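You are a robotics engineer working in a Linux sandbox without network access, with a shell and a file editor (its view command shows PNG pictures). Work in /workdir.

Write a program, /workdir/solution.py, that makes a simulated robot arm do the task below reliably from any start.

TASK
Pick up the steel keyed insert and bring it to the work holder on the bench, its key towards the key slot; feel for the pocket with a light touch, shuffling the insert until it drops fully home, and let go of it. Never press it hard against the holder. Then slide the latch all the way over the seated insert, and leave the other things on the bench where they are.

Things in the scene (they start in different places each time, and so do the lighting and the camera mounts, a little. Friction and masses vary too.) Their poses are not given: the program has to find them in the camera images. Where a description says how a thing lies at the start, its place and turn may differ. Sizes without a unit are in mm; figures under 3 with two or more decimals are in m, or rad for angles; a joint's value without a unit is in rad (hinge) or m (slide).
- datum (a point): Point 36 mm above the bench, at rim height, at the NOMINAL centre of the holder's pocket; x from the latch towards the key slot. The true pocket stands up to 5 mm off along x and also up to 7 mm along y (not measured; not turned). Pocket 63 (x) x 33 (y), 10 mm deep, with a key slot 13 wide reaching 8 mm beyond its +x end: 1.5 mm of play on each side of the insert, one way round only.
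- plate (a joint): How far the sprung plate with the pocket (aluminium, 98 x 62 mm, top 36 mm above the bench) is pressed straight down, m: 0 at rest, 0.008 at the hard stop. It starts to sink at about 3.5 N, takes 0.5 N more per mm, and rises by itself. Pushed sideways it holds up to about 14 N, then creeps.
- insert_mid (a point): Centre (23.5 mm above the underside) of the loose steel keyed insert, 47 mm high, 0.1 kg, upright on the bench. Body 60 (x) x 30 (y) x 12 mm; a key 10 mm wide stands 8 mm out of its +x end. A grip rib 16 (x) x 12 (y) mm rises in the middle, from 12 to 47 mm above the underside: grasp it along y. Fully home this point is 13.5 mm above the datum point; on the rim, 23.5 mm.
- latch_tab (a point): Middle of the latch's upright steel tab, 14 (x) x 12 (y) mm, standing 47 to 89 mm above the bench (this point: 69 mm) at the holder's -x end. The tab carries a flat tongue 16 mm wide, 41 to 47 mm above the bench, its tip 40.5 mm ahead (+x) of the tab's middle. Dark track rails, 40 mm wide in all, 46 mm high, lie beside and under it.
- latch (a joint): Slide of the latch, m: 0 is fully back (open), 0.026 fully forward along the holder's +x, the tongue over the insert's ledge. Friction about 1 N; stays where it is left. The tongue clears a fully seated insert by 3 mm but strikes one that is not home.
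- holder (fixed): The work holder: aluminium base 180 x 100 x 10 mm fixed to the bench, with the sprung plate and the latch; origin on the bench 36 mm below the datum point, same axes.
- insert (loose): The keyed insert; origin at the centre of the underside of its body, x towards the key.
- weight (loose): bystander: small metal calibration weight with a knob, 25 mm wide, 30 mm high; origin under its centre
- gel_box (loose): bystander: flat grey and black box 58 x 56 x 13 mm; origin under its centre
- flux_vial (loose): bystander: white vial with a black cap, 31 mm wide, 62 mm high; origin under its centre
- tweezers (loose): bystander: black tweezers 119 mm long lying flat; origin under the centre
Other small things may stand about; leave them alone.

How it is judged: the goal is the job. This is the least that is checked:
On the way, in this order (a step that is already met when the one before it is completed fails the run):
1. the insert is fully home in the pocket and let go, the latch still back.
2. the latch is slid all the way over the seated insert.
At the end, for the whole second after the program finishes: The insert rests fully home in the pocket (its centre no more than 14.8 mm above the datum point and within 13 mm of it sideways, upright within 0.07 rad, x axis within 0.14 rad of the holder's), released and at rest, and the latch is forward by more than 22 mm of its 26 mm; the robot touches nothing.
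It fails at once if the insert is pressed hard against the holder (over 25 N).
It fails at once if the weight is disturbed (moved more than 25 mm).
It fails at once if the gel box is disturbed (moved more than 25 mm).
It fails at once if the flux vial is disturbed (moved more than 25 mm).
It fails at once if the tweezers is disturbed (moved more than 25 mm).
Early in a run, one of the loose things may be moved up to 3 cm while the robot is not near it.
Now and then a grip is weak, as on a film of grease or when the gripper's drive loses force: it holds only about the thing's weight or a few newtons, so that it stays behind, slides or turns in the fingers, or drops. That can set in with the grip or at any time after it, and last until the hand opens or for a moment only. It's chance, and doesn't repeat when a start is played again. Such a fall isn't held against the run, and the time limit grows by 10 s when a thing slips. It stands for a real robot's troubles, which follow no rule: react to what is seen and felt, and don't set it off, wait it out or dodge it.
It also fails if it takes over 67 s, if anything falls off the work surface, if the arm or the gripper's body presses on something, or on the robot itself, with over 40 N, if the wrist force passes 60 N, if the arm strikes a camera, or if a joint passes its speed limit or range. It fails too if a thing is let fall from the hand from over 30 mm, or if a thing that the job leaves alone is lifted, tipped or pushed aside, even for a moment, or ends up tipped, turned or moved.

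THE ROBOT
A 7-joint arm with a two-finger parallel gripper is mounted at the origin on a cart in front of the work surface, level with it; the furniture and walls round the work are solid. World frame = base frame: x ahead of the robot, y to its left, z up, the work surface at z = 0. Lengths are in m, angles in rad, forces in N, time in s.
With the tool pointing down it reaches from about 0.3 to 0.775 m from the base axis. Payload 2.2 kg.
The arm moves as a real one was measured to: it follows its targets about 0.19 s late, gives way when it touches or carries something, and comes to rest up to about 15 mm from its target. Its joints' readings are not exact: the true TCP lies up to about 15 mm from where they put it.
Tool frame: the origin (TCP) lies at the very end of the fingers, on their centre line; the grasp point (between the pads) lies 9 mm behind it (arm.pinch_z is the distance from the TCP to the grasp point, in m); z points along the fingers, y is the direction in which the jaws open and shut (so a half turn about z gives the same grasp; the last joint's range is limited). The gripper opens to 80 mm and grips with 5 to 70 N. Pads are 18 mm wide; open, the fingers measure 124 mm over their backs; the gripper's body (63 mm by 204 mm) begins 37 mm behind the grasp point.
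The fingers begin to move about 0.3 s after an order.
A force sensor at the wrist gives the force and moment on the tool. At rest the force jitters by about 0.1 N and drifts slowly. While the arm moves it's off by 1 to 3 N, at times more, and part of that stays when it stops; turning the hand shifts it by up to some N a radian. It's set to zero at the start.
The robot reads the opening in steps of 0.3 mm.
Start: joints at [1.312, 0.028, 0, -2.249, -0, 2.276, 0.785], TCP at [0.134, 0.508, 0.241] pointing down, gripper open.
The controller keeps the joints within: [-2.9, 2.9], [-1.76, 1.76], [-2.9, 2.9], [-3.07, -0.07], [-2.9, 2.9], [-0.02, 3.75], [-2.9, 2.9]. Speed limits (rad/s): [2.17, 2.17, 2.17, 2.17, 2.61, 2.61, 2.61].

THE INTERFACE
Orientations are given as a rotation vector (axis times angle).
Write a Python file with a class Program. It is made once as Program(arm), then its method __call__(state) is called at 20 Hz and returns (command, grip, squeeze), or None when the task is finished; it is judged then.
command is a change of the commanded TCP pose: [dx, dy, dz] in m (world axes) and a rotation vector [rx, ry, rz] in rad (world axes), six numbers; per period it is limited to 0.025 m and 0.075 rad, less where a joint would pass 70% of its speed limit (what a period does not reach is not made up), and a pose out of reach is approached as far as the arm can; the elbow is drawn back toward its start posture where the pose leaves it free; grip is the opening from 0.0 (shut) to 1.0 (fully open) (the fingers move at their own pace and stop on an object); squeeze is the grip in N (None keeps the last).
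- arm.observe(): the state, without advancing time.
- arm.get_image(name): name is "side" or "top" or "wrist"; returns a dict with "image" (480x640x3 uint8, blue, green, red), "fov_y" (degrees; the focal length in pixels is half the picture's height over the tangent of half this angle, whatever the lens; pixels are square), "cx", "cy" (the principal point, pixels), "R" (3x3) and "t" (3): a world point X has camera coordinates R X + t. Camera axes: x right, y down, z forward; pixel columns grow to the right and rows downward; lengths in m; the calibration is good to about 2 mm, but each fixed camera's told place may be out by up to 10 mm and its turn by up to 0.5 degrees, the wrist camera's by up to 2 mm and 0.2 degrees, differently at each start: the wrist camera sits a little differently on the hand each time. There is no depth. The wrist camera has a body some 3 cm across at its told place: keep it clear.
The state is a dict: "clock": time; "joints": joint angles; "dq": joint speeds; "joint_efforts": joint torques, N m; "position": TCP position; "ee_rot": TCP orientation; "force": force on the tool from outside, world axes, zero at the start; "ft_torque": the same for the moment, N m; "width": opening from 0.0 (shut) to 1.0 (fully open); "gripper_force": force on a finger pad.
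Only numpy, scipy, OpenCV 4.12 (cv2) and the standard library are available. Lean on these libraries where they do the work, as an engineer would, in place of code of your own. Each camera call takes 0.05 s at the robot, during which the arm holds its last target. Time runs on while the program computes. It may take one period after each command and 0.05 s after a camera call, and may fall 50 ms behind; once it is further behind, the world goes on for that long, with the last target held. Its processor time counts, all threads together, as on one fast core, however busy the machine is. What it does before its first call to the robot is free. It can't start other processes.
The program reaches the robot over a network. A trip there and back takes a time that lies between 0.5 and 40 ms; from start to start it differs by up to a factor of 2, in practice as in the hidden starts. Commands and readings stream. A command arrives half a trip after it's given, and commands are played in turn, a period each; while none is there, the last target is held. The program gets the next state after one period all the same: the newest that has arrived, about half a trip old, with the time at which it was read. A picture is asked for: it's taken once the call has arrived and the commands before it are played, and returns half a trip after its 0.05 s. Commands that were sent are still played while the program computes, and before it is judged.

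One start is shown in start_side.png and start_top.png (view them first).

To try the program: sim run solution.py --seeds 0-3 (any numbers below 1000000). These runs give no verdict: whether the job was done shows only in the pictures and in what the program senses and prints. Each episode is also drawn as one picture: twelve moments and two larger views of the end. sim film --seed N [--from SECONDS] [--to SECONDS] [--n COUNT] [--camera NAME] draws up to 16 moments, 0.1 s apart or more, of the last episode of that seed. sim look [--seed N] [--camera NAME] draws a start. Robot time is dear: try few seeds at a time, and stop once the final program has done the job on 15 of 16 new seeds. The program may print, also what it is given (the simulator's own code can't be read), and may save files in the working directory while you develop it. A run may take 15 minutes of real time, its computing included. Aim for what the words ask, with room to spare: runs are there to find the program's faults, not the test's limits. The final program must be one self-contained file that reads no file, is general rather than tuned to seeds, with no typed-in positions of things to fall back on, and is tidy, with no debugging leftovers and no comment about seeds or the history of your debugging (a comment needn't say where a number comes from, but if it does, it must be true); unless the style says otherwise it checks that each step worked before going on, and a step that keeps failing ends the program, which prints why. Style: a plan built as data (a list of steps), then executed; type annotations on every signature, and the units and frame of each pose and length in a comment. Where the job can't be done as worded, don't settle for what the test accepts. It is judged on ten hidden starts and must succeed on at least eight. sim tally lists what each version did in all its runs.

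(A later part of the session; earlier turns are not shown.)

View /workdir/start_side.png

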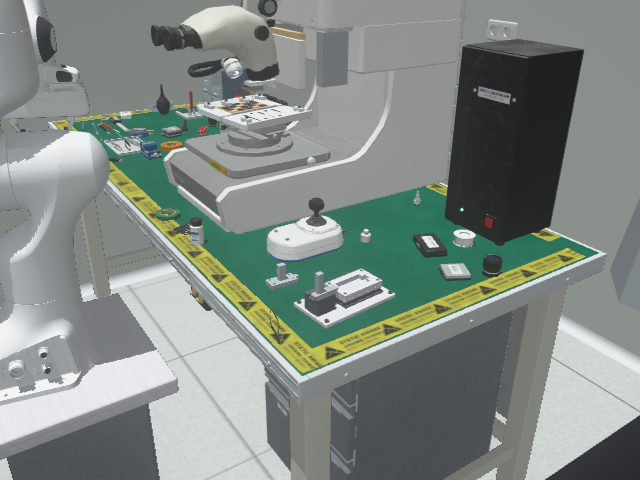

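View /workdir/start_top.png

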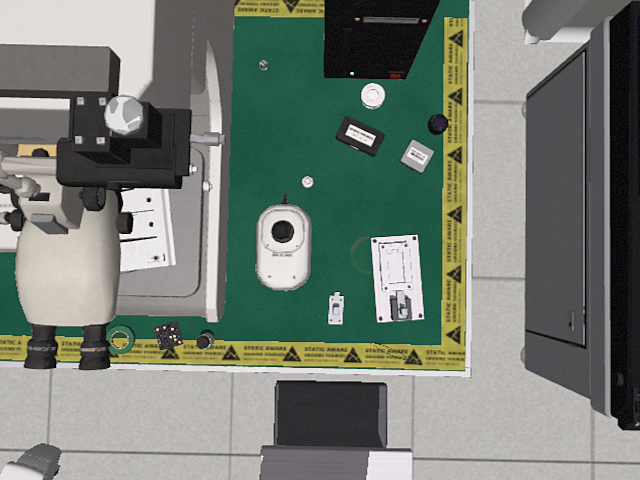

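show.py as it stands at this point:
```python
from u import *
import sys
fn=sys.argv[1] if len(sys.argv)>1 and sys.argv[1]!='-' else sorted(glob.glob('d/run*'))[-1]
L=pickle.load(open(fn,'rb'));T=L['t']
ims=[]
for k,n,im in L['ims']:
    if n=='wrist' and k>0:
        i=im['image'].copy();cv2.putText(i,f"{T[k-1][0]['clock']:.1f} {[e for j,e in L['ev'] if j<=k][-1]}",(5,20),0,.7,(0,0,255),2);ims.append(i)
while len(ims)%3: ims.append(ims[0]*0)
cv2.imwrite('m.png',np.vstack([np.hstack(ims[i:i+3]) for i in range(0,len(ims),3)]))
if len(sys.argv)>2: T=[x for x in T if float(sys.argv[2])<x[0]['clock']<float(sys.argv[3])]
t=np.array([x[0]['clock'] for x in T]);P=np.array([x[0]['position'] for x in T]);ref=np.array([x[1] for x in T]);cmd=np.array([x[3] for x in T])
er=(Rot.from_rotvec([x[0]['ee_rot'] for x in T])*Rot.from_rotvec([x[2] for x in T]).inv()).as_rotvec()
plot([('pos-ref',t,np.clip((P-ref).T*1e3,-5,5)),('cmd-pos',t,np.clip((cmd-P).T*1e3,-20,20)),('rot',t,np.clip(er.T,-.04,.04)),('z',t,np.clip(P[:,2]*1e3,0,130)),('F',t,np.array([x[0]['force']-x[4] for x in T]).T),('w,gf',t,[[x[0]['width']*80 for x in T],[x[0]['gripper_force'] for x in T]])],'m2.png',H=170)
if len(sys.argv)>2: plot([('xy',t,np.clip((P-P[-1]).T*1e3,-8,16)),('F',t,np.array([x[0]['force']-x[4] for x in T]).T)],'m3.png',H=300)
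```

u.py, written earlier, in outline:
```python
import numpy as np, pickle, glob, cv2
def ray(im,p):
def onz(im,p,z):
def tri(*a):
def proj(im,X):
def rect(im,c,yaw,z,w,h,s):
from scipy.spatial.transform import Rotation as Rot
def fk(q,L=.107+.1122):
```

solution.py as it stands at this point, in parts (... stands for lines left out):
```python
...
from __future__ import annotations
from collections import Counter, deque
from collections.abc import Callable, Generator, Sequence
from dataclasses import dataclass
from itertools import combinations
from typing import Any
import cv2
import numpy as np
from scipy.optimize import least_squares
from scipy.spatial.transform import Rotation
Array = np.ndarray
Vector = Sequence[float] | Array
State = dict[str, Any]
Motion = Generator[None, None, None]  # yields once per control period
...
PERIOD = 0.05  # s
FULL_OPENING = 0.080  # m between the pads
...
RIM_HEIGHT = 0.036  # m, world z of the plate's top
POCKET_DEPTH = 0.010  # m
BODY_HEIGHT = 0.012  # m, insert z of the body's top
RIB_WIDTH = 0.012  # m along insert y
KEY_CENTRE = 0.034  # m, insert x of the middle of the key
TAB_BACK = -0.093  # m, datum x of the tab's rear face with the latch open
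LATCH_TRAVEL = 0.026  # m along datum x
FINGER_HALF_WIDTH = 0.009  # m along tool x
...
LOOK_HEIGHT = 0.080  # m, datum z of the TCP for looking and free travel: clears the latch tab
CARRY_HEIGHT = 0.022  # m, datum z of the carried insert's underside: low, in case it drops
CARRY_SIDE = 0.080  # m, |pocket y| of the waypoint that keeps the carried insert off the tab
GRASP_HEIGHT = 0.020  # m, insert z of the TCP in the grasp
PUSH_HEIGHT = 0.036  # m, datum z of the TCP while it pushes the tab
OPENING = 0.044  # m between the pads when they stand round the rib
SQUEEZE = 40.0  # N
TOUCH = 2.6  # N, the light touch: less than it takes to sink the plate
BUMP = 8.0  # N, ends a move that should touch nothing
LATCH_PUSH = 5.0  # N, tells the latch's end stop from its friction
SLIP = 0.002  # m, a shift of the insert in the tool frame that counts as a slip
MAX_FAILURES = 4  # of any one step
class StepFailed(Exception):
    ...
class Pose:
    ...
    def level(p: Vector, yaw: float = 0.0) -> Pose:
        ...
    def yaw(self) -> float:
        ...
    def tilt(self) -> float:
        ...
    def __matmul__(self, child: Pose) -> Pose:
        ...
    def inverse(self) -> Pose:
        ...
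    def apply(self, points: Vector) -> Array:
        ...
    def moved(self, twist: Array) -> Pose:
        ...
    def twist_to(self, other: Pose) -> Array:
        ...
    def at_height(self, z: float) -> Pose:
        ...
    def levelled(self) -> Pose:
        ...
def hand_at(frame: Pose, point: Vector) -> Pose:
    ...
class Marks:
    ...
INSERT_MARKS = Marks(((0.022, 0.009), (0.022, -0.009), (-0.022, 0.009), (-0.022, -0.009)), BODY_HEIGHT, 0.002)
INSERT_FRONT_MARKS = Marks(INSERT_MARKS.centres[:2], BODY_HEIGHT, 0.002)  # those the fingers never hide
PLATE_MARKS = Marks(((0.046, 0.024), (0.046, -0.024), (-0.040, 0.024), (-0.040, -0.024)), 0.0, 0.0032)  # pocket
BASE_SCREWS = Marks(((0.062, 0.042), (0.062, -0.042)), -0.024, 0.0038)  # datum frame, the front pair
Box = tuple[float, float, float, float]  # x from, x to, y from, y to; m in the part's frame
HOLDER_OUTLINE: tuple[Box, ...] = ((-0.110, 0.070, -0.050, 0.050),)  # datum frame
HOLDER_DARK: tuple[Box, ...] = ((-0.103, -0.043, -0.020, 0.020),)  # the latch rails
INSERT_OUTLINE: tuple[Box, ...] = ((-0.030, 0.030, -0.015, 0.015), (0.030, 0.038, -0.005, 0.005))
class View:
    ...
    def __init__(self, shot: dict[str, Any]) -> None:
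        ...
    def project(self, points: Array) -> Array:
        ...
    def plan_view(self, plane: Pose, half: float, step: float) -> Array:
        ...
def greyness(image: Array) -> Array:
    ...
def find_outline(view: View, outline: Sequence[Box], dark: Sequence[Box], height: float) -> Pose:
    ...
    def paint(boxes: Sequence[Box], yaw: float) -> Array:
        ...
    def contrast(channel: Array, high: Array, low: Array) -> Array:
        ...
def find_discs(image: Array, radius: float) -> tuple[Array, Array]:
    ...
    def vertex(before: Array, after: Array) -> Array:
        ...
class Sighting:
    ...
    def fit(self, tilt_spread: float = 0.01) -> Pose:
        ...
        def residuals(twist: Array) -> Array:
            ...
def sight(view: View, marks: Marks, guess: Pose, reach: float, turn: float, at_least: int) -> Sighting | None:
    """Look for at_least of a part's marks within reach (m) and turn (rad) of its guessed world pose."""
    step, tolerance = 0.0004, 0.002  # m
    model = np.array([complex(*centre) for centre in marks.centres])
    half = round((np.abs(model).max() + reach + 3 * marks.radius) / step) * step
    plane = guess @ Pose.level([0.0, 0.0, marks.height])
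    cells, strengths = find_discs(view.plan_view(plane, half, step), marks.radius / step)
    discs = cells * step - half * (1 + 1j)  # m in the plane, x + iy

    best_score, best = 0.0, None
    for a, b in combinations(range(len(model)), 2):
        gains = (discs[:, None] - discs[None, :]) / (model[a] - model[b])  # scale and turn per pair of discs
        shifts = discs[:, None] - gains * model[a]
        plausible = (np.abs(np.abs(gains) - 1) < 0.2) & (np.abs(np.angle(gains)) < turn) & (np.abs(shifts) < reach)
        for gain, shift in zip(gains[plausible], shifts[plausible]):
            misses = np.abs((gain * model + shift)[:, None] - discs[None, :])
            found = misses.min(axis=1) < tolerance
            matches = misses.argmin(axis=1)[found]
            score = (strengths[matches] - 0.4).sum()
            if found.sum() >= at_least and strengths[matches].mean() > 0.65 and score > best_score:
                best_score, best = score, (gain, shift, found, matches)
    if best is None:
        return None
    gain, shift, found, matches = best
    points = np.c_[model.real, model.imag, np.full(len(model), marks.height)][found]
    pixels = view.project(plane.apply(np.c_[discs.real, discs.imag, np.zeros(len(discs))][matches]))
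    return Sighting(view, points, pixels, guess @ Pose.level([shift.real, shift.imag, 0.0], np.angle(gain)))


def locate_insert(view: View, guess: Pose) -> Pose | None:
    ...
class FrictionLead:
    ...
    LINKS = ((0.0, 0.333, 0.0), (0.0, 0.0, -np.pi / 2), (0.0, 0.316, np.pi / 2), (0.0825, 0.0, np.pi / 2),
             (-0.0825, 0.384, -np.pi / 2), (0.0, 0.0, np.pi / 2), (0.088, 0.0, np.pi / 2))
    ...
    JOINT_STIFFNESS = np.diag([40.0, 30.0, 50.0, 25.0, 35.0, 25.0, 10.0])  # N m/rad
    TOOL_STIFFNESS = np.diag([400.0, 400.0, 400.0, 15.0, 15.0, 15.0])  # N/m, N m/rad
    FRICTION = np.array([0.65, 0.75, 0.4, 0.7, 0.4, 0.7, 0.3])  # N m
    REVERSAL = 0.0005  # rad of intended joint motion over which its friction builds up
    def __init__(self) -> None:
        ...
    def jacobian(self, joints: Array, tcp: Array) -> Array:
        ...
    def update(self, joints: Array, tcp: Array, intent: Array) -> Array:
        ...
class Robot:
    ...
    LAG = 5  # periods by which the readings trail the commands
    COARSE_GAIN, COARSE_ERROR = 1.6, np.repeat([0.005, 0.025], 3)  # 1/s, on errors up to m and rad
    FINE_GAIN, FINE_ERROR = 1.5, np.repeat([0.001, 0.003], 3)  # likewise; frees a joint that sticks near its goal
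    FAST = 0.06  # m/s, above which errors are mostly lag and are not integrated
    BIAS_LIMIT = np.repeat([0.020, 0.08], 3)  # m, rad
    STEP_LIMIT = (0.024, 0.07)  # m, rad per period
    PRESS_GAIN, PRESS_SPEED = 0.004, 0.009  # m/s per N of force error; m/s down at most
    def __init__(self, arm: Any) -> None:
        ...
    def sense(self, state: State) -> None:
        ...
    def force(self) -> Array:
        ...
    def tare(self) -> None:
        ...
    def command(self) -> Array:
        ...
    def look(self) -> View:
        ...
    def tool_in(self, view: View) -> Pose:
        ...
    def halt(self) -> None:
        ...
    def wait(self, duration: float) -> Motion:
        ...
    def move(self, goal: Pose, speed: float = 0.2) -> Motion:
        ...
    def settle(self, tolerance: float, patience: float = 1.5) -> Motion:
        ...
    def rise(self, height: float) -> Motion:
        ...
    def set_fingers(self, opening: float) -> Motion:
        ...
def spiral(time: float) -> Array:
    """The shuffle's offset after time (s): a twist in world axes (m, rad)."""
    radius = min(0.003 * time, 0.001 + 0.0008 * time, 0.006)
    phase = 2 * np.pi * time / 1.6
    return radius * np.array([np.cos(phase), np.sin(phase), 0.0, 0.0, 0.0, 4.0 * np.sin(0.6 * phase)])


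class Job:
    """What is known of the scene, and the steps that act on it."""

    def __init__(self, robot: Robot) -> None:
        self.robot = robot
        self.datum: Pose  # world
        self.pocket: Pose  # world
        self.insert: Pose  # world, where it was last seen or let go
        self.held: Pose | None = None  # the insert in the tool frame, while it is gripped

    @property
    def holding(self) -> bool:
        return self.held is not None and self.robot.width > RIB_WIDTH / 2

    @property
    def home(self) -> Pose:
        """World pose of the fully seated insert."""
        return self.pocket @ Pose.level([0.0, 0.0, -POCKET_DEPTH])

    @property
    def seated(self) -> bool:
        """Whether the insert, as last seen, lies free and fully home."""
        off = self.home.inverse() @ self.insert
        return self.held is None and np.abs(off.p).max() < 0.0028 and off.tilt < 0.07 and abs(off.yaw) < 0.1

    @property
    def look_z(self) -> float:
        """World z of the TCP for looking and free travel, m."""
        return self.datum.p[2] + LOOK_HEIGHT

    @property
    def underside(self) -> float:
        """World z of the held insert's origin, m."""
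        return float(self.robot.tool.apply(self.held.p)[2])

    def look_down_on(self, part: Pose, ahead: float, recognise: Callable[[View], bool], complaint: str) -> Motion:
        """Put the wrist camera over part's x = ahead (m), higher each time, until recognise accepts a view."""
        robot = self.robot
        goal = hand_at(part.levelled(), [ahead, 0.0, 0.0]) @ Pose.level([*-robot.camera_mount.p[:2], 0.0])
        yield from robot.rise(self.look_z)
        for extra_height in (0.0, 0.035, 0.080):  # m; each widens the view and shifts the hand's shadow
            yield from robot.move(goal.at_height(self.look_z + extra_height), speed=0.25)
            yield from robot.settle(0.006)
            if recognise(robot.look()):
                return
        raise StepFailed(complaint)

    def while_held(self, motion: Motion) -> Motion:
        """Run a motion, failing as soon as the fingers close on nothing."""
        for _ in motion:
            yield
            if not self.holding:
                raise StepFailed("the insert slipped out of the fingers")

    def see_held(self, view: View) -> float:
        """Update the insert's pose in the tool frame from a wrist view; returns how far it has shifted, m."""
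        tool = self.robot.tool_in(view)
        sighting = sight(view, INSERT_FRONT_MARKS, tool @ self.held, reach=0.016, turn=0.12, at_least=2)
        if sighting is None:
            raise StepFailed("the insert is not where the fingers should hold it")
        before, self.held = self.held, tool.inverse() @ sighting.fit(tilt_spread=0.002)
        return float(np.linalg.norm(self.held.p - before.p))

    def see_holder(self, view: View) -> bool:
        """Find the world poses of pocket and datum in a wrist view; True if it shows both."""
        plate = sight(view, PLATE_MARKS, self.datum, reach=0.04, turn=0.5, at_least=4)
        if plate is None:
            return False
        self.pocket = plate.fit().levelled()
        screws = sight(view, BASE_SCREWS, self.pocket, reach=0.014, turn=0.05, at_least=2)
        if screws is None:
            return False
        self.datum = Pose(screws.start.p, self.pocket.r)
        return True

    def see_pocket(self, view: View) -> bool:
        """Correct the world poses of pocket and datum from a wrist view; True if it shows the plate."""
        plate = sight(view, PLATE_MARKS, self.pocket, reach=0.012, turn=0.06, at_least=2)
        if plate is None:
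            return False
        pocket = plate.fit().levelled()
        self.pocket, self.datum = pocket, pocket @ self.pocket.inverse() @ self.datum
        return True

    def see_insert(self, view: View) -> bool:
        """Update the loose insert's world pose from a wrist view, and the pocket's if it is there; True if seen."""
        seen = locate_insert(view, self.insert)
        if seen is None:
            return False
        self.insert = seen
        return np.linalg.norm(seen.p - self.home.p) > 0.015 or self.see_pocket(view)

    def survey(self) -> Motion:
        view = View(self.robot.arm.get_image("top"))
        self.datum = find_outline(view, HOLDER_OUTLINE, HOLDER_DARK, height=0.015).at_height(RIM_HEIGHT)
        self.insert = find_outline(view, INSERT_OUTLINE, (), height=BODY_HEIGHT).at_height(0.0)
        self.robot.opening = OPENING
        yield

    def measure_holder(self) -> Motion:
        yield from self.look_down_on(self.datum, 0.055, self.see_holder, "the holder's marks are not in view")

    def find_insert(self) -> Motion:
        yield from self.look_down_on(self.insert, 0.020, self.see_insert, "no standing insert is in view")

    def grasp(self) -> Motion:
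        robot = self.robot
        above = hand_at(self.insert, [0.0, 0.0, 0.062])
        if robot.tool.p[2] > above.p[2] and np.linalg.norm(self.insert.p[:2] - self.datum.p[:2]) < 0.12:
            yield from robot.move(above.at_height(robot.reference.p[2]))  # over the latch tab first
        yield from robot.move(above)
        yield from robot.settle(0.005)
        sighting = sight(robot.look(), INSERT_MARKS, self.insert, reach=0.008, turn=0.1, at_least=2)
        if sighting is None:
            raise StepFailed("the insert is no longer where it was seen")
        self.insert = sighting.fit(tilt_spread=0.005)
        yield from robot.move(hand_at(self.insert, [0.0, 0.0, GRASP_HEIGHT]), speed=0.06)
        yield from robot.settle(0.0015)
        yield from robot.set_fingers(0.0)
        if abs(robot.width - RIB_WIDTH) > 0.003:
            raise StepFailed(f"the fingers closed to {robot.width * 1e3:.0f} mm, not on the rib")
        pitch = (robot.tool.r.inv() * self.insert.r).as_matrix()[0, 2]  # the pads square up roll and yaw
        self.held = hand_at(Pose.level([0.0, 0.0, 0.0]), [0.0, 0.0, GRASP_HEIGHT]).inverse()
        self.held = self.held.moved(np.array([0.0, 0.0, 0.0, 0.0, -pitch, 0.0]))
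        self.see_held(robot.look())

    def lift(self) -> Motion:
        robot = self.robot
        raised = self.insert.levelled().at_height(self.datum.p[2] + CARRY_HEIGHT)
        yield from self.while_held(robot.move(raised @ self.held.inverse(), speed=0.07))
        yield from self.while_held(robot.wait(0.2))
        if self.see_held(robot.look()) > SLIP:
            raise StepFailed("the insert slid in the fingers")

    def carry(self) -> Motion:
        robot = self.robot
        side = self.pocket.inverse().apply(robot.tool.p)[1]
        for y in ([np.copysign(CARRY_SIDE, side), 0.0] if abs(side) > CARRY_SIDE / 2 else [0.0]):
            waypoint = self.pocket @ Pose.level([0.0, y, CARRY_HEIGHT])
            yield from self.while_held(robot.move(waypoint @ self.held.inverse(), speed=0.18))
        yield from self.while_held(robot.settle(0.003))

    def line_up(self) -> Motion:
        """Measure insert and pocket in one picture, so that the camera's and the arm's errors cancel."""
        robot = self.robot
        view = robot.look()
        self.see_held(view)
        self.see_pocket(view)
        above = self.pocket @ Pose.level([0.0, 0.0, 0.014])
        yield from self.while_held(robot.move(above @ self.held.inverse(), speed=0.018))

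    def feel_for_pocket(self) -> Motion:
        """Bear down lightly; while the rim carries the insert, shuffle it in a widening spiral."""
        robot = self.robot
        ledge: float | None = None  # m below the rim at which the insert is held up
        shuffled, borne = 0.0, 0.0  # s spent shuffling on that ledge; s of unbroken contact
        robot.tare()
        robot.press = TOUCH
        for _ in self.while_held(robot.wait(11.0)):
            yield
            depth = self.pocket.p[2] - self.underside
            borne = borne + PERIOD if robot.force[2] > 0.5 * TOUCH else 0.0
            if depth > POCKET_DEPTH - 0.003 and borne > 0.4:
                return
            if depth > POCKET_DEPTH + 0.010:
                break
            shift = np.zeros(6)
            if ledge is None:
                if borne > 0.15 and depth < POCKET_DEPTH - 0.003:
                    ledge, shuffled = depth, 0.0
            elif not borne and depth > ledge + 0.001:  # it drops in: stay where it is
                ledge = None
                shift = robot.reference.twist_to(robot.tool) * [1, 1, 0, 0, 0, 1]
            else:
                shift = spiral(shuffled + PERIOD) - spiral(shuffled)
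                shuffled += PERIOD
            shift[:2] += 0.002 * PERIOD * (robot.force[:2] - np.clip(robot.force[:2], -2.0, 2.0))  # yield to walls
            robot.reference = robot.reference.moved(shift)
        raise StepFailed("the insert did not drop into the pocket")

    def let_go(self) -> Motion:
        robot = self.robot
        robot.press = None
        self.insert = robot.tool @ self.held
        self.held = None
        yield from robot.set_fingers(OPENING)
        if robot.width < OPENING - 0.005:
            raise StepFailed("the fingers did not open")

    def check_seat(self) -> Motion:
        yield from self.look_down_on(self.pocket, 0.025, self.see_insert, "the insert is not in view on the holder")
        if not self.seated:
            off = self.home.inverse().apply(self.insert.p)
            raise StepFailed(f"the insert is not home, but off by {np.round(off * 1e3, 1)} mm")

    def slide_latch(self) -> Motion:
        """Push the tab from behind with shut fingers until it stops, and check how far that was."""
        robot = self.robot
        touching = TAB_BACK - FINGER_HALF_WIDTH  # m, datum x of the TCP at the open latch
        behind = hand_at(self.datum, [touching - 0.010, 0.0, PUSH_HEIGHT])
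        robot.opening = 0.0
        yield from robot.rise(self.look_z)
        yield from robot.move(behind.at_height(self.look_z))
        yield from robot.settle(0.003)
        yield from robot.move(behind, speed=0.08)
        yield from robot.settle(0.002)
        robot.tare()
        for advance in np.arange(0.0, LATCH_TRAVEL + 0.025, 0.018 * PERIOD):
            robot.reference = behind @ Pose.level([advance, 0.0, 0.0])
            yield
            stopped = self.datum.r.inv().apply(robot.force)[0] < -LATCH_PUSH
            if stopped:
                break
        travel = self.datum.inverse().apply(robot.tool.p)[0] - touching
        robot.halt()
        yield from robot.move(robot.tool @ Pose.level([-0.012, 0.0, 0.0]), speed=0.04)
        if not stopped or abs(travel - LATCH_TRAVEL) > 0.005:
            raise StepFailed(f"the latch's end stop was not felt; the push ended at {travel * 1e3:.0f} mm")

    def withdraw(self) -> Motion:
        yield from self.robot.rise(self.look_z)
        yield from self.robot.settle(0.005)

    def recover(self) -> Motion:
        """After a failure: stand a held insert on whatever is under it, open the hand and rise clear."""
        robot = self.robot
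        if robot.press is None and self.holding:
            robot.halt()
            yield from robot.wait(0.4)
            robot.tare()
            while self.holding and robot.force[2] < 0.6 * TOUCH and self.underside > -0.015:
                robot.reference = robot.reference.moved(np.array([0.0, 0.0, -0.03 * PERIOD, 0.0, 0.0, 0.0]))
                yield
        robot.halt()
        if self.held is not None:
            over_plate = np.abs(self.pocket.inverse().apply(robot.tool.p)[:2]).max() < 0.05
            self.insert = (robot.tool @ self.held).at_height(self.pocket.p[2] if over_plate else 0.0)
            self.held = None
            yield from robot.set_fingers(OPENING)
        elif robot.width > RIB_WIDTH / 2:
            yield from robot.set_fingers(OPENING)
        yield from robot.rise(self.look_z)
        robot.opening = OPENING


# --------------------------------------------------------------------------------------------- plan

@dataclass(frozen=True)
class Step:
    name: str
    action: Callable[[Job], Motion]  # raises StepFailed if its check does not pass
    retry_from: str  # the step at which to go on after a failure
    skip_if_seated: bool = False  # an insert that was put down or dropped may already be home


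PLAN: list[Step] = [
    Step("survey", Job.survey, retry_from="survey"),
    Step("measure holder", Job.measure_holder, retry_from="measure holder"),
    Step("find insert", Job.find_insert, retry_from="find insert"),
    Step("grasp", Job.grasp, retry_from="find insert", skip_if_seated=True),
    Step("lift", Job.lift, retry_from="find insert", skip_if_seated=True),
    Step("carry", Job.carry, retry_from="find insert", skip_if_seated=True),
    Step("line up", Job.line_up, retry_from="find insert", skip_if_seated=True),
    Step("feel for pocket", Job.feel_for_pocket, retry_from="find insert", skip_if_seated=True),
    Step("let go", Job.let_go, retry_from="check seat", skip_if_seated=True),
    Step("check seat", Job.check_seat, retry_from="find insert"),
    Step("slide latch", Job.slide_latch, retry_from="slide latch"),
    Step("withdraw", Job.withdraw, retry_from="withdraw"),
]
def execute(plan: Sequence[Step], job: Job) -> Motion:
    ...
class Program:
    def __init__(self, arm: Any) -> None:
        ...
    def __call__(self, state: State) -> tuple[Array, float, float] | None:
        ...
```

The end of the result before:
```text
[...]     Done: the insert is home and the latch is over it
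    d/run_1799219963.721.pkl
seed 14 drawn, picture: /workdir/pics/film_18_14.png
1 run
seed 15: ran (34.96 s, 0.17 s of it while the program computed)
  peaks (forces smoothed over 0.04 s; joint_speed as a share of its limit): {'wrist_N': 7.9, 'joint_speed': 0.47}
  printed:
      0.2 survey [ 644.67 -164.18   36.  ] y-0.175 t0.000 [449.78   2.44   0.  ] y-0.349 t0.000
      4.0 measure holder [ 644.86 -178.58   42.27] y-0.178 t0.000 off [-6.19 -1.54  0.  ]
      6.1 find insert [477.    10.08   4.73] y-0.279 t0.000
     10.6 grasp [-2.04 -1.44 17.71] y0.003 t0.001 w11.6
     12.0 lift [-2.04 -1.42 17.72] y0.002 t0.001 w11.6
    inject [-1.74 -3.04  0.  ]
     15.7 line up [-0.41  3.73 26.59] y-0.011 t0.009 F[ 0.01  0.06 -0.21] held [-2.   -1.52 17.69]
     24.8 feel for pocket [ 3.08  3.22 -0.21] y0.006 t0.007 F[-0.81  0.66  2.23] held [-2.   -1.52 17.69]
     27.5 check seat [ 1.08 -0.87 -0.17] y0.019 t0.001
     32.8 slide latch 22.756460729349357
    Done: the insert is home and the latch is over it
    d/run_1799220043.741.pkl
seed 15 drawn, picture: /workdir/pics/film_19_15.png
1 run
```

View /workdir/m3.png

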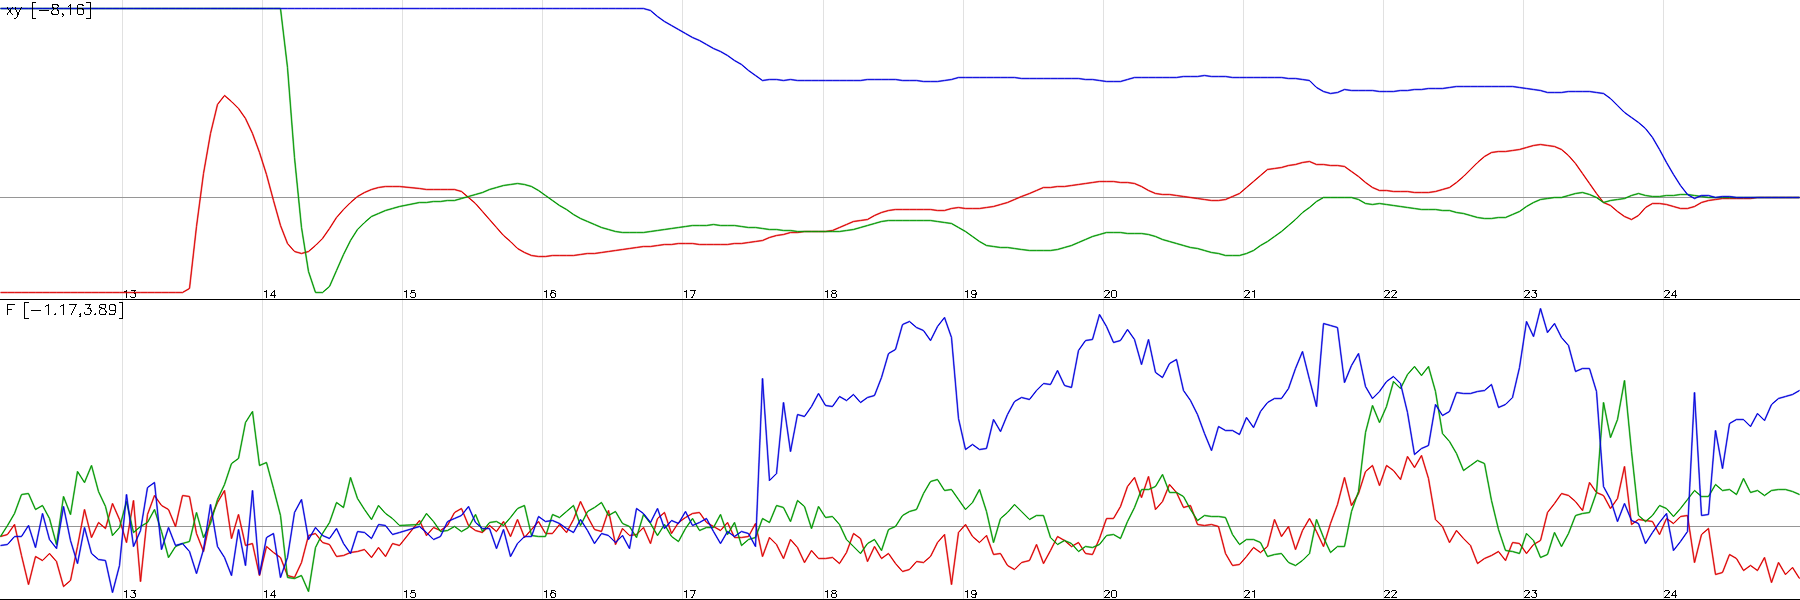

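```bash
cd /workdir; sim film --seed 11 --from 5.5 --to 12 --n 6 --camera side;  python3 show.py d/run_1799219746.663.pkl; cp m.png m4.png; cp m2.png m5.png; python3 show.py d/run_1799219812.174.pkl
```

View /workdir/pics/film_15_11.png

View /workdir/m5.png

View /workdir/m.png

```text
picture: /workdir/pics/part_1_11.png
```

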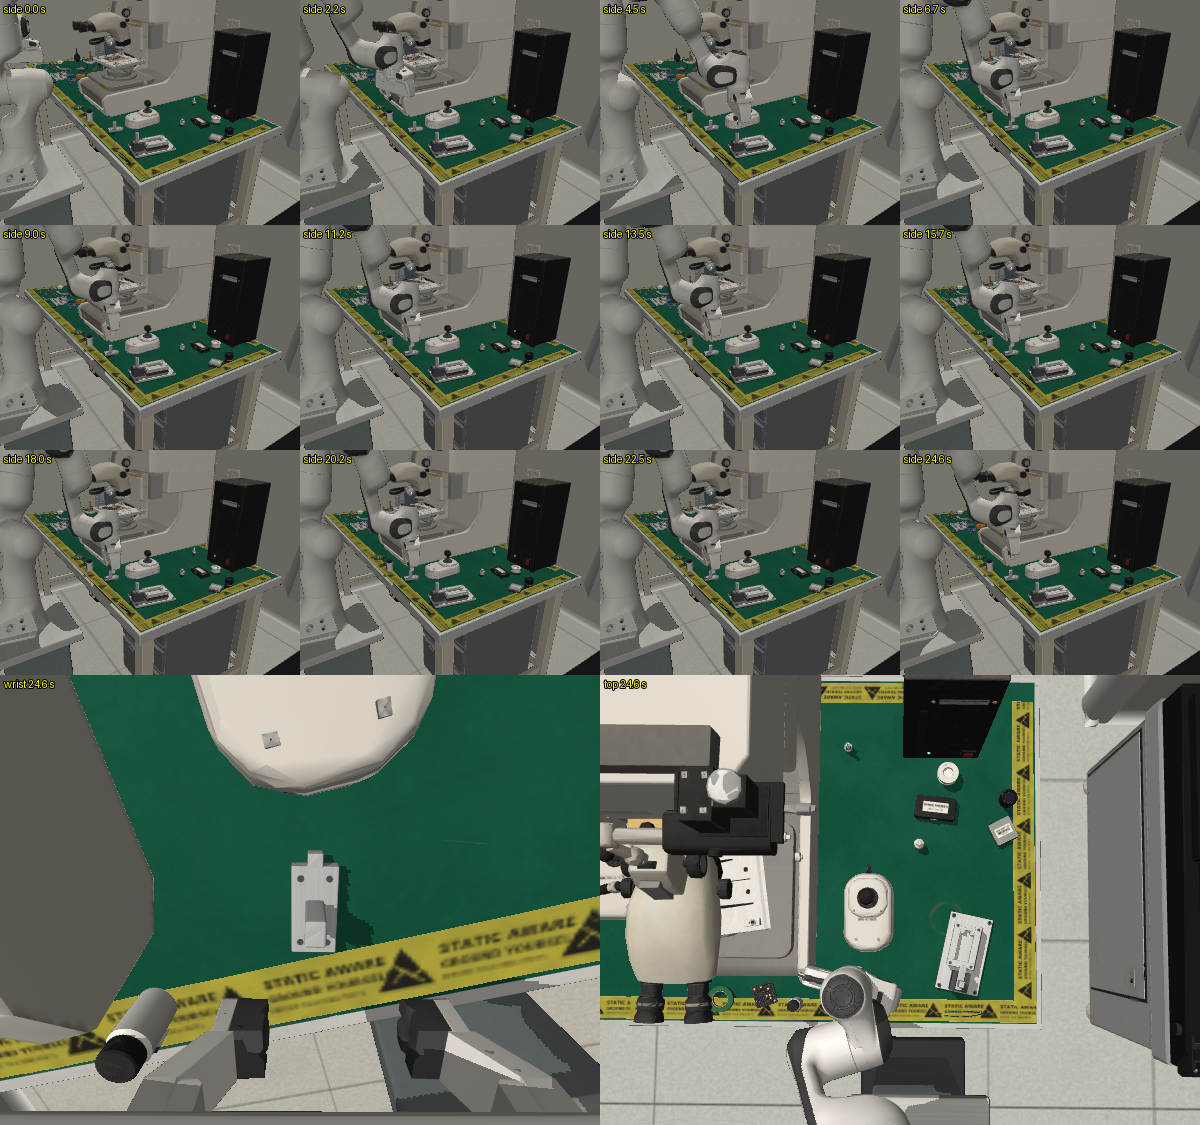

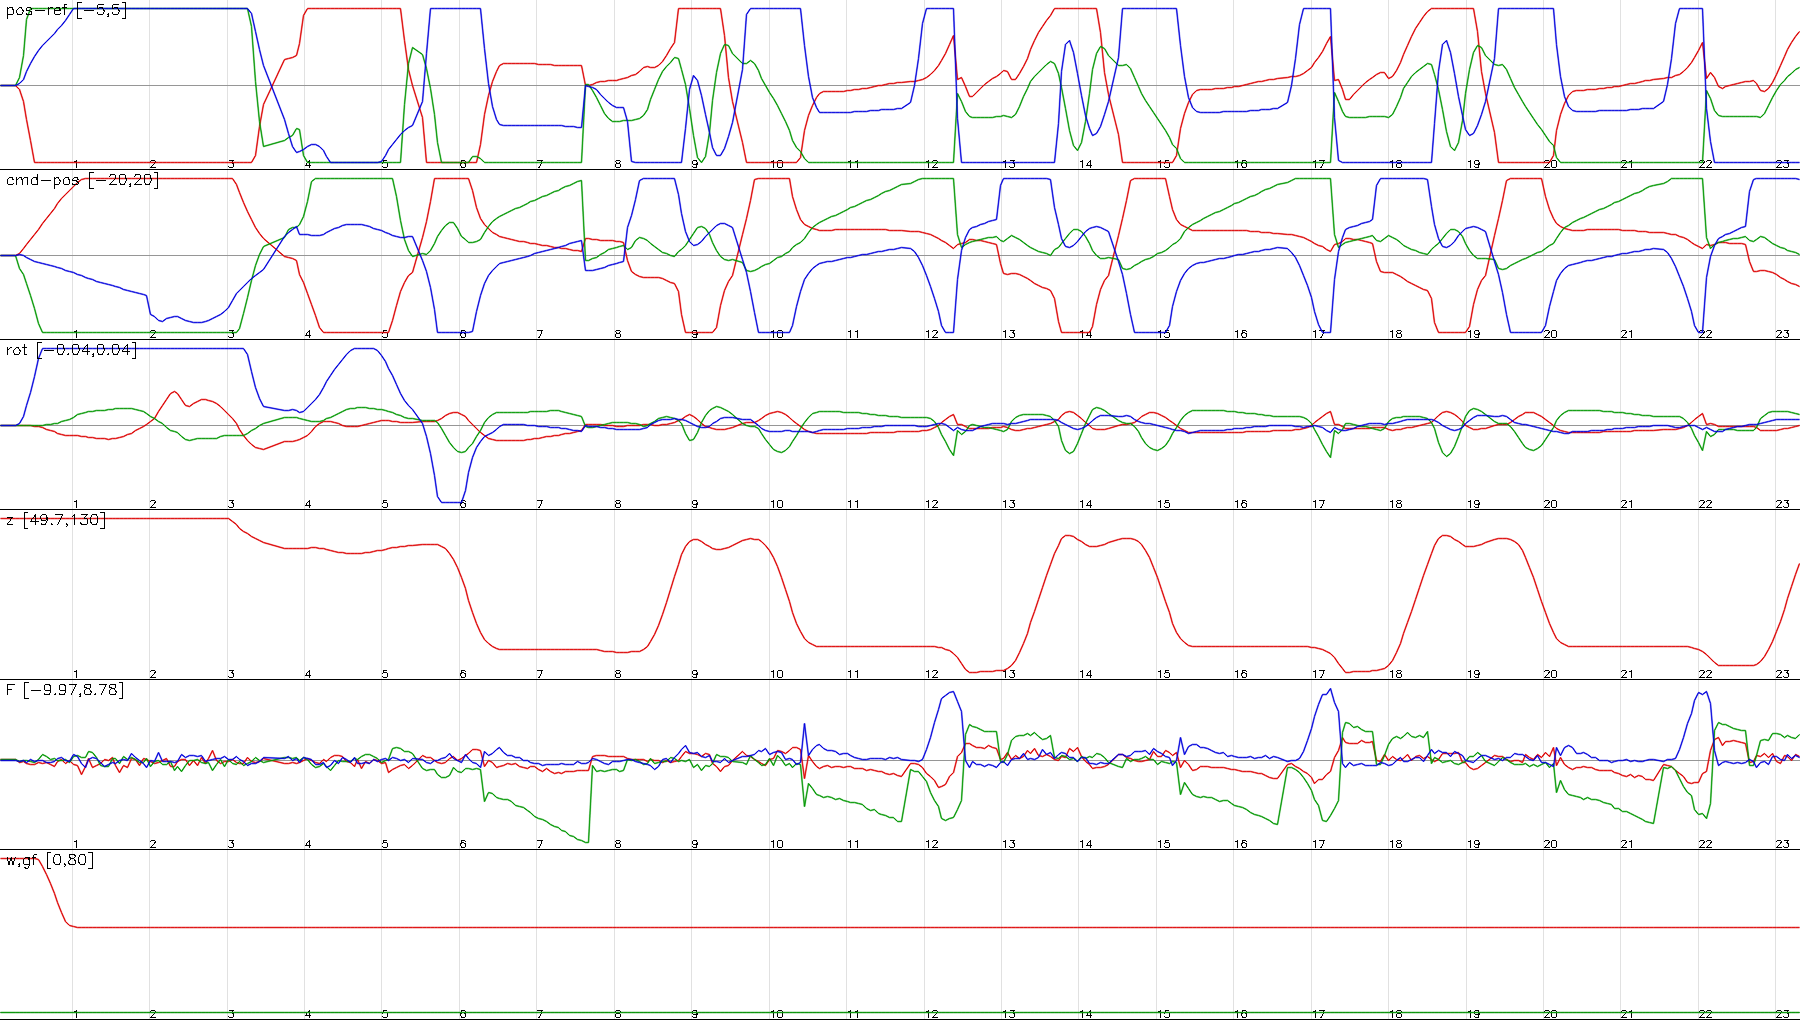

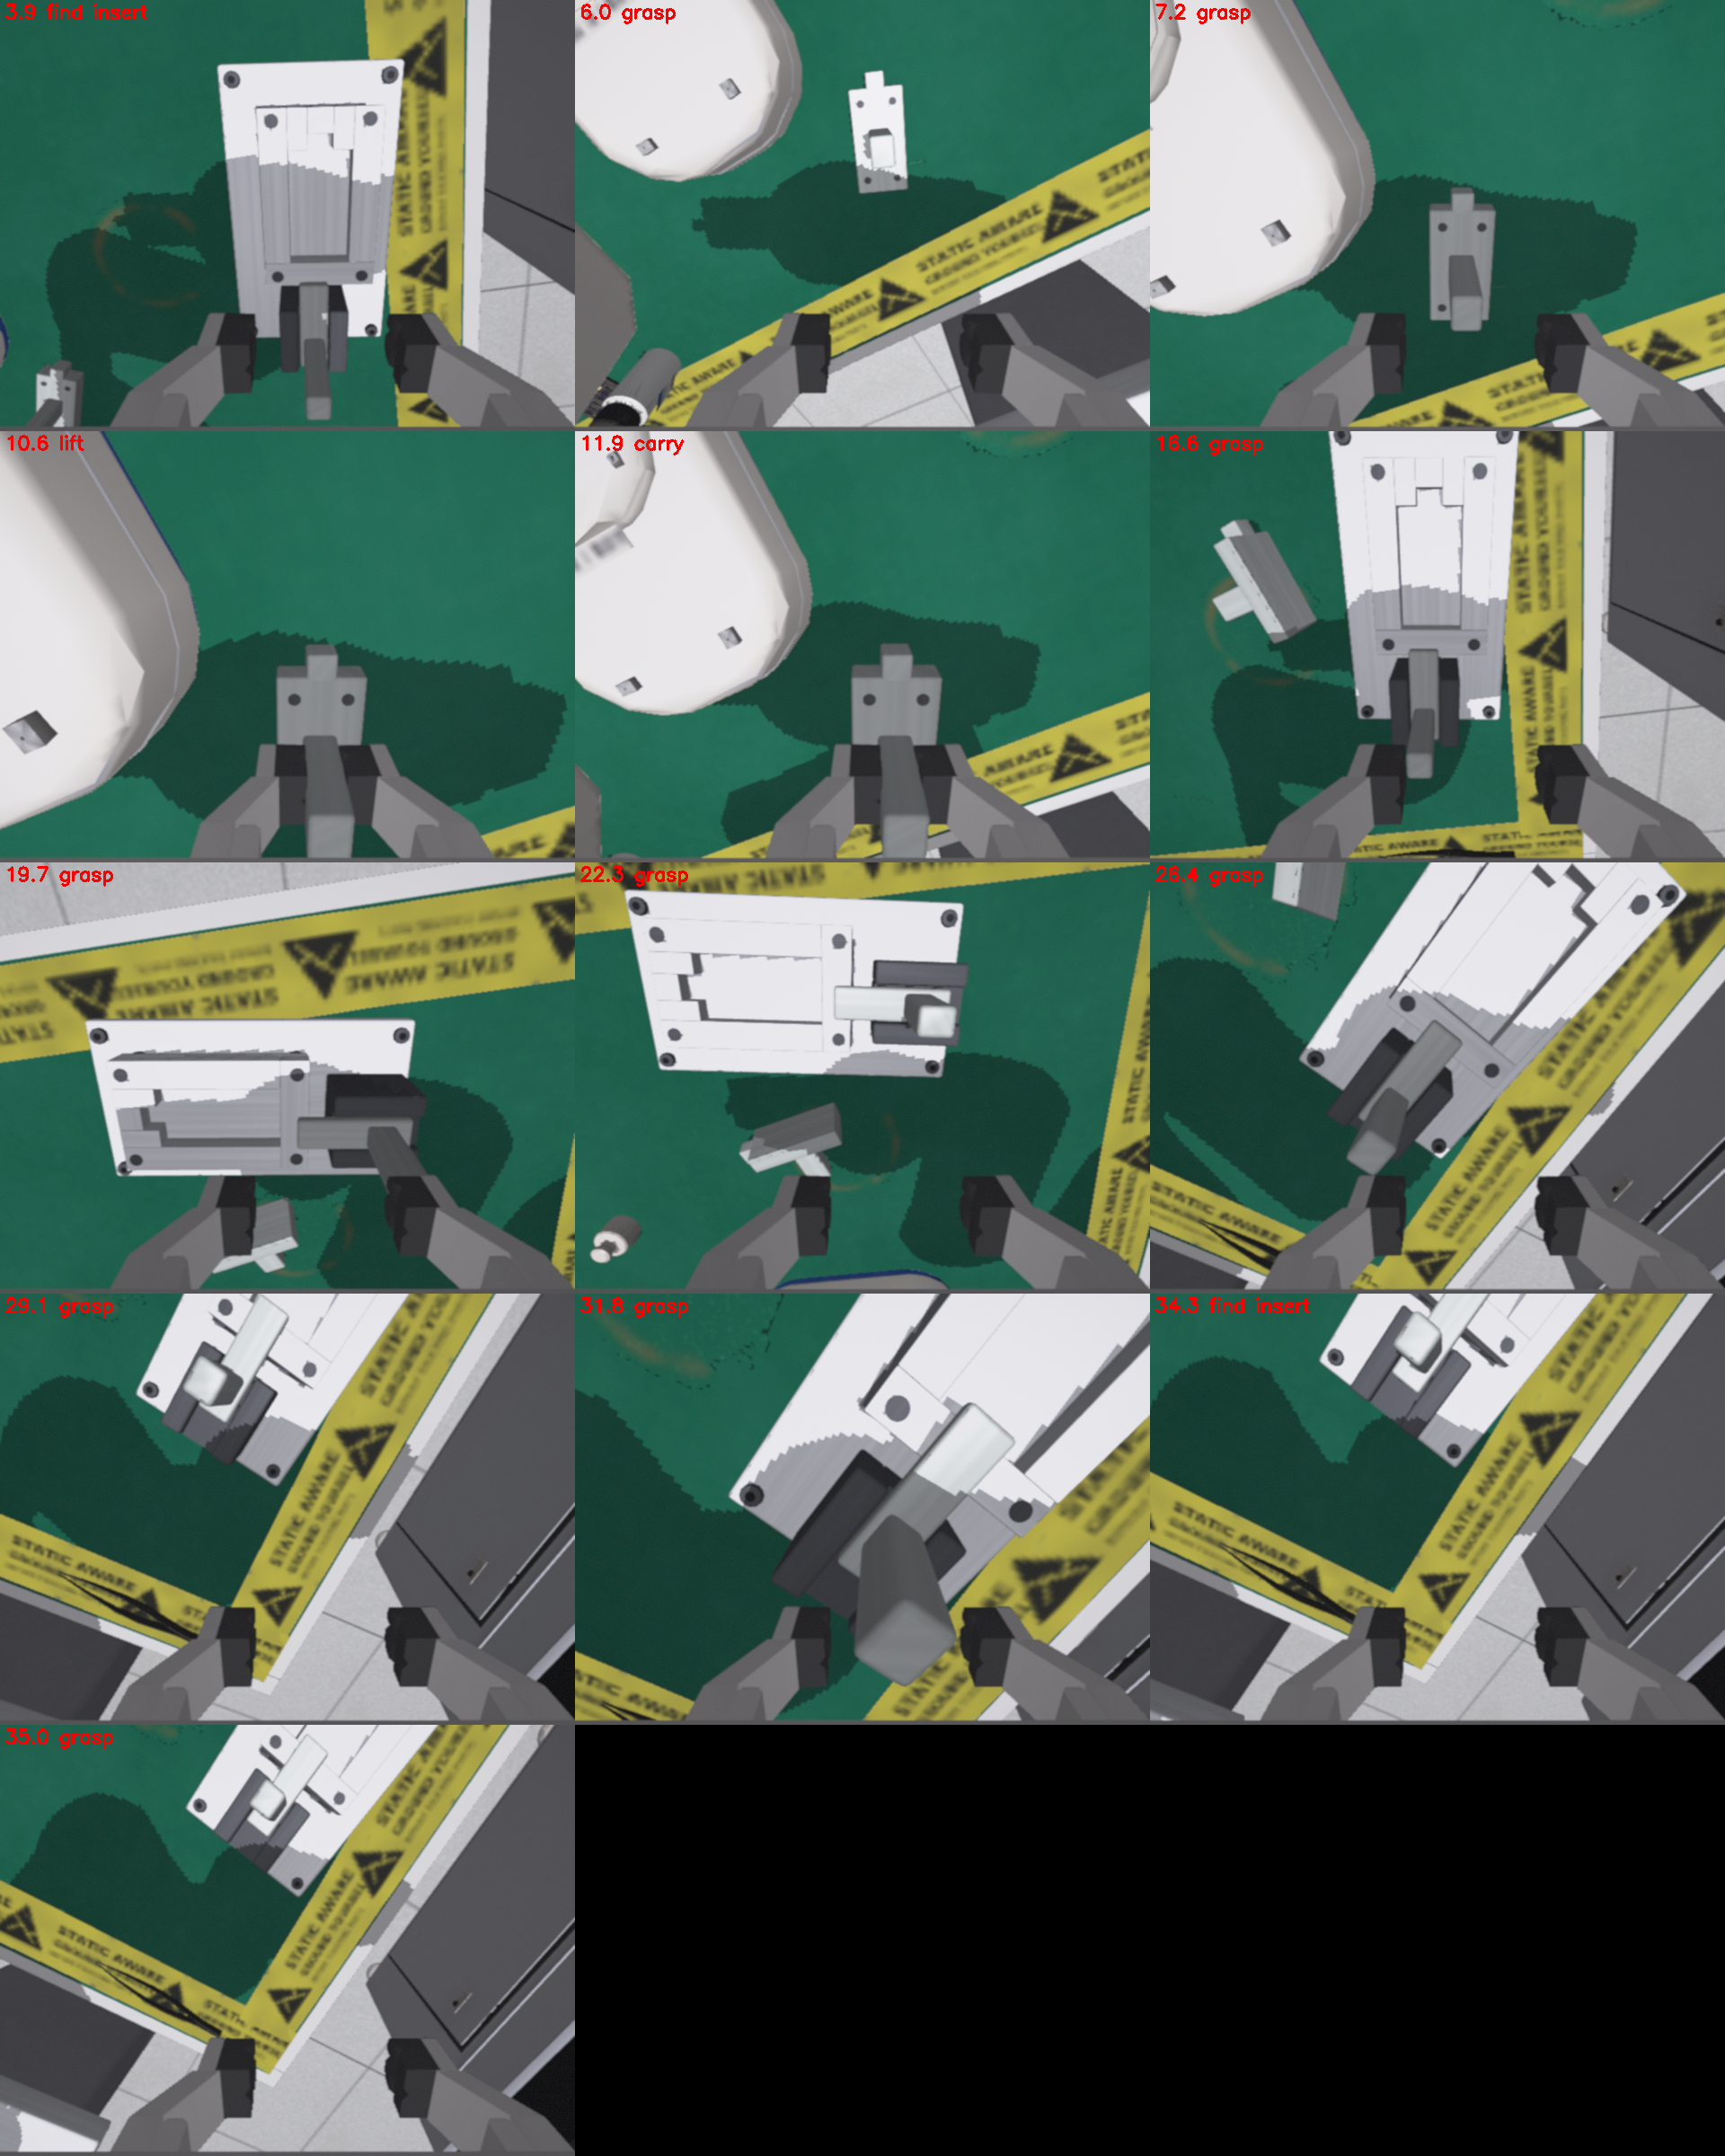

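```bash
cd /workdir; sed 's/^    gain, shift, found, matches = best/    gain, shift, found, matches = best; DBG.append((strengths[matches].round(2), (np.abs((gain*model+shift)[found]-discs[matches])*1e3).round(1), round(abs(gain),2)))/; s/^PERIOD/DBG=[]\nPERIOD/' solution.py > sol_dbg.py
cat > t5.py <<'E'
from u import *
import sol_dbg as S
for fn in sorted(glob.glob('d/run*'))[1:]:
    L=pickle.load(open(fn,'rb'))
    for k,n,im in L['ims']:
        if n!='wrist' or k==0: continue
        ev=[e for j,e in L['ev'] if j<k][-1]
        if ev not in('find insert','check seat','measure holder'): continue
        v=S.View(im);x=v.camera.r.apply([0,-1,0]);g=S.Pose.level([*v.camera.p[:2],0 if ev=='find insert' else .03],np.arctan2(x[1],x[0]))
        S.DBG.clear();s=S.sight(v,S.INSERT_MARKS,g,.1,np.pi/2,3)
        if s:
            p=s.fit(.15);print(fn[-11:],ev,*S.DBG[0],'z',round(p.p[2]*1e3),'tilt',round(p.tilt,2),'res',abs(v.project(p.apply(s.points))-s.pixels).max().round(2))
E
python3 t5.py
```

```text
843.660.pkl measure holder [0.94 0.58 0.59] [0.  0.  1.8] 1.2 z 56 tilt 0.37 res 0.12
843.660.pkl find insert [0.95 0.95 0.94 0.94] [0.  0.  0.2 0.1] 1.02 z 4 tilt 0.01 res 0.01
843.660.pkl find insert [0.95 0.93 0.94 0.93] [0.  0.  0.3 0.2] 1.19 z 31 tilt 0.02 res 0.01
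843.660.pkl check seat [0.95 0.95 0.88 0.88] [0.  0.  0.2 0.2] 1.01 z 31 tilt 0.03 res 0.21
101.919.pkl find insert [0.94 0.95 0.95 0.94] [0.  0.  0.2 0.2] 1.02 z 3 tilt 0.02 res 0.04
101.919.pkl check seat [0.94 0.94 0.94 0.93] [0.  0.  0.2 0.1] 1.0 z 30 tilt 0.03 res 0.01
105.438.pkl measure holder [0.87 0.6  0.56] [0.  0.  1.6] 0.92 z 17 tilt 0.28 res 0.07
105.438.pkl find insert [0.91 0.91 0.91 0.92] [0.  0.  0.1 0.1] 1.02 z 4 tilt 0.01 res 0.02
105.438.pkl check seat [0.89 0.89 0.88 0.91] [0.  0.  0.2 0.2] 1.0 z 29 tilt 0.04 res 0.03
216.714.pkl find insert [0.92 0.93 0.93 0.93] [0.  0.  1.5 1.5] 1.04 z 5 tilt 0.09 res 0.52
216.714.pkl find insert [0.82 0.7  0.92 0.92] [0.  0.  0.8 0.6] 1.19 z 31 tilt 0.05 res 0.04
216.714.pkl check seat [0.84 0.84 0.92 0.93] [0.  0.  0.3 0.4] 0.99 z 29 tilt 0.03 res 0.1
217.540.pkl find insert [0.92 0.93 0.94 0.93] [0.  0.  0.3 0.6] 1.01 z 1 tilt 0.06 res 0.21
217.540.pkl find insert [0.9  0.88 0.84 0.87] [0.  1.5 0.  1.1] 1.15 z 35 tilt 0.2 res 0.49
217.540.pkl check seat [0.92 0.92 0.89 0.89] [0.  0.  1.1 1.1] 0.99 z 28 tilt 0.01 res 0.47
218.281.pkl find insert [0.95 0.95 0.94 0.94] [0.  0.  0.1 0. ] 1.01 z 1 tilt 0.01 res 0.03
218.281.pkl check seat [0.95 0.93 0.94 0.95] [0.  0.  0.6 0.6] 0.99 z 28 tilt 0.03 res 0.23
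426.966.pkl find insert [0.95 0.95 0.95 0.95] [0.  0.  0.1 0.1] 1.03 z 5 tilt 0.01 res 0.05
426.966.pkl check seat [0.96 0.96 0.96 0.95] [0.  0.  0.1 0. ] 1.0 z 31 tilt 0.02 res 0.01
427.032.pkl find insert [0.95 0.95 0.95 0.94] [0.  0.  0.  0.1] 1.02 z 4 tilt 0.01 res 0.05
427.032.pkl check seat [0.94 0.95 0.95 0.95] [0.  0.  0.2 0. ] 1.0 z 30 tilt 0.03 res 0.02
427.407.pkl find insert [0.91 0.94 0.89 0.93] [0.  0.  1.  1.2] 1.03 z 6 tilt 0.07 res 0.24
427.407.pkl find insert [0.91 0.91 0.84 0.91] [0.  1.7 0.  1.4] 1.16 z 37 tilt 0.21 res 0.66
427.407.pkl check seat [0.94 0.94 0.94 0.91] [0.  0.  0.2 0.3] 1.0 z 29 tilt 0.02 res 0.09
630.028.pkl find insert [0.93 0.93 0.92 0.92] [0.  0.  0.2 0.2] 1.02 z 3 tilt 0.02 res 0.03
630.028.pkl check seat [0.92 0.88 0.92 0.92] [0.  0.  0.7 0.8] 0.99 z 28 tilt 0.03 res 0.3
630.531.pkl find insert [0.94 0.94 0.94 0.94] [0.  0.  0.2 0.1] 1.02 z 4 tilt 0.02 res 0.04
630.531.pkl check seat [0.94 0.93 0.92 0.92] [0.  0.  0.1 0.1] 1.0 z 30 tilt 0.03 res 0.02
746.663.pkl measure holder [0.71 0.72 0.54] [0. 2. 0.] 0.85 z 2 tilt 0.25 res 0.05
746.663.pkl find insert [0.96 0.95 0.95 0.95] [0.  0.  0.2 0.1] 1.01 z 3 tilt 0.02 res 0.02
746.663.pkl find insert [0.95 0.95 0.95 0.95] [0.  0.  0.2 0.1] 1.02 z 3 tilt 0.02 res 0.02
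746.663.pkl find insert [0.95 0.95 0.95 0.95] [0.  0.  0.1 0.1] 1.02 z 3 tilt 0.01 res 0.01
746.663.pkl find insert [0.95 0.95 0.95 0.95] [0.  0.  0.2 0.2] 1.02 z 3 tilt 0.02 res 0.01
812.174.pkl measure holder [0.89 0.63 0.6 ] [0.  0.  1.8] 0.89 z 19 tilt 0.34 res 0.08
812.174.pkl find insert [0.93 0.94 0.95 0.93] [0.  0.  0.4 0.3] 1.03 z 5 tilt 0.05 res 0.18
812.174.pkl find insert [0.92 0.68 0.58] [0.  0.  0.1] 1.16 z 28 tilt 0.02 res 0.06
812.174.pkl find insert [0.6  0.59 0.92] [0.  1.2 0. ] 0.92 z -11 tilt 0.23 res 0.08
812.174.pkl find insert [0.82 0.69 0.78] [0.  0.  1.9] 0.8 z -43 tilt 0.46 res 0.15
888.280.pkl find insert [0.9  0.92 0.93 0.93] [0.  0.  0.4 0.4] 1.03 z 5 tilt 0.02 res 0.08
888.280.pkl check seat [0.93 0.93 0.94 0.93] [0.  0.  0.2 0.1] 1.0 z 30 tilt 0.02 res 0.07
963.721.pkl find insert [0.93 0.92 0.93 0.93] [0.  0.  0.2 0.2] 1.02 z 4 tilt 0.01 res 0.03
963.721.pkl find insert [0.92 0.92 0.92 0.92] [0.  0.  0.2 0.2] 1.02 z 3 tilt 0.02 res 0.01
963.721.pkl check seat [0.91 0.92 0.91 0.88] [0.  0.  0.1 0. ] 1.0 z 30 tilt 0.02 res 0.02
043.741.pkl find insert [0.93 0.92 0.94 0.93] [0.  0.  0.1 0.1] 1.03 z 5 tilt 0.02 res 0.03
043.741.pkl check seat [0.93 0.93 0.92 0.92] [0.  0.  0.  0.1] 1.01 z 31 tilt 0.02 res 0.03
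```

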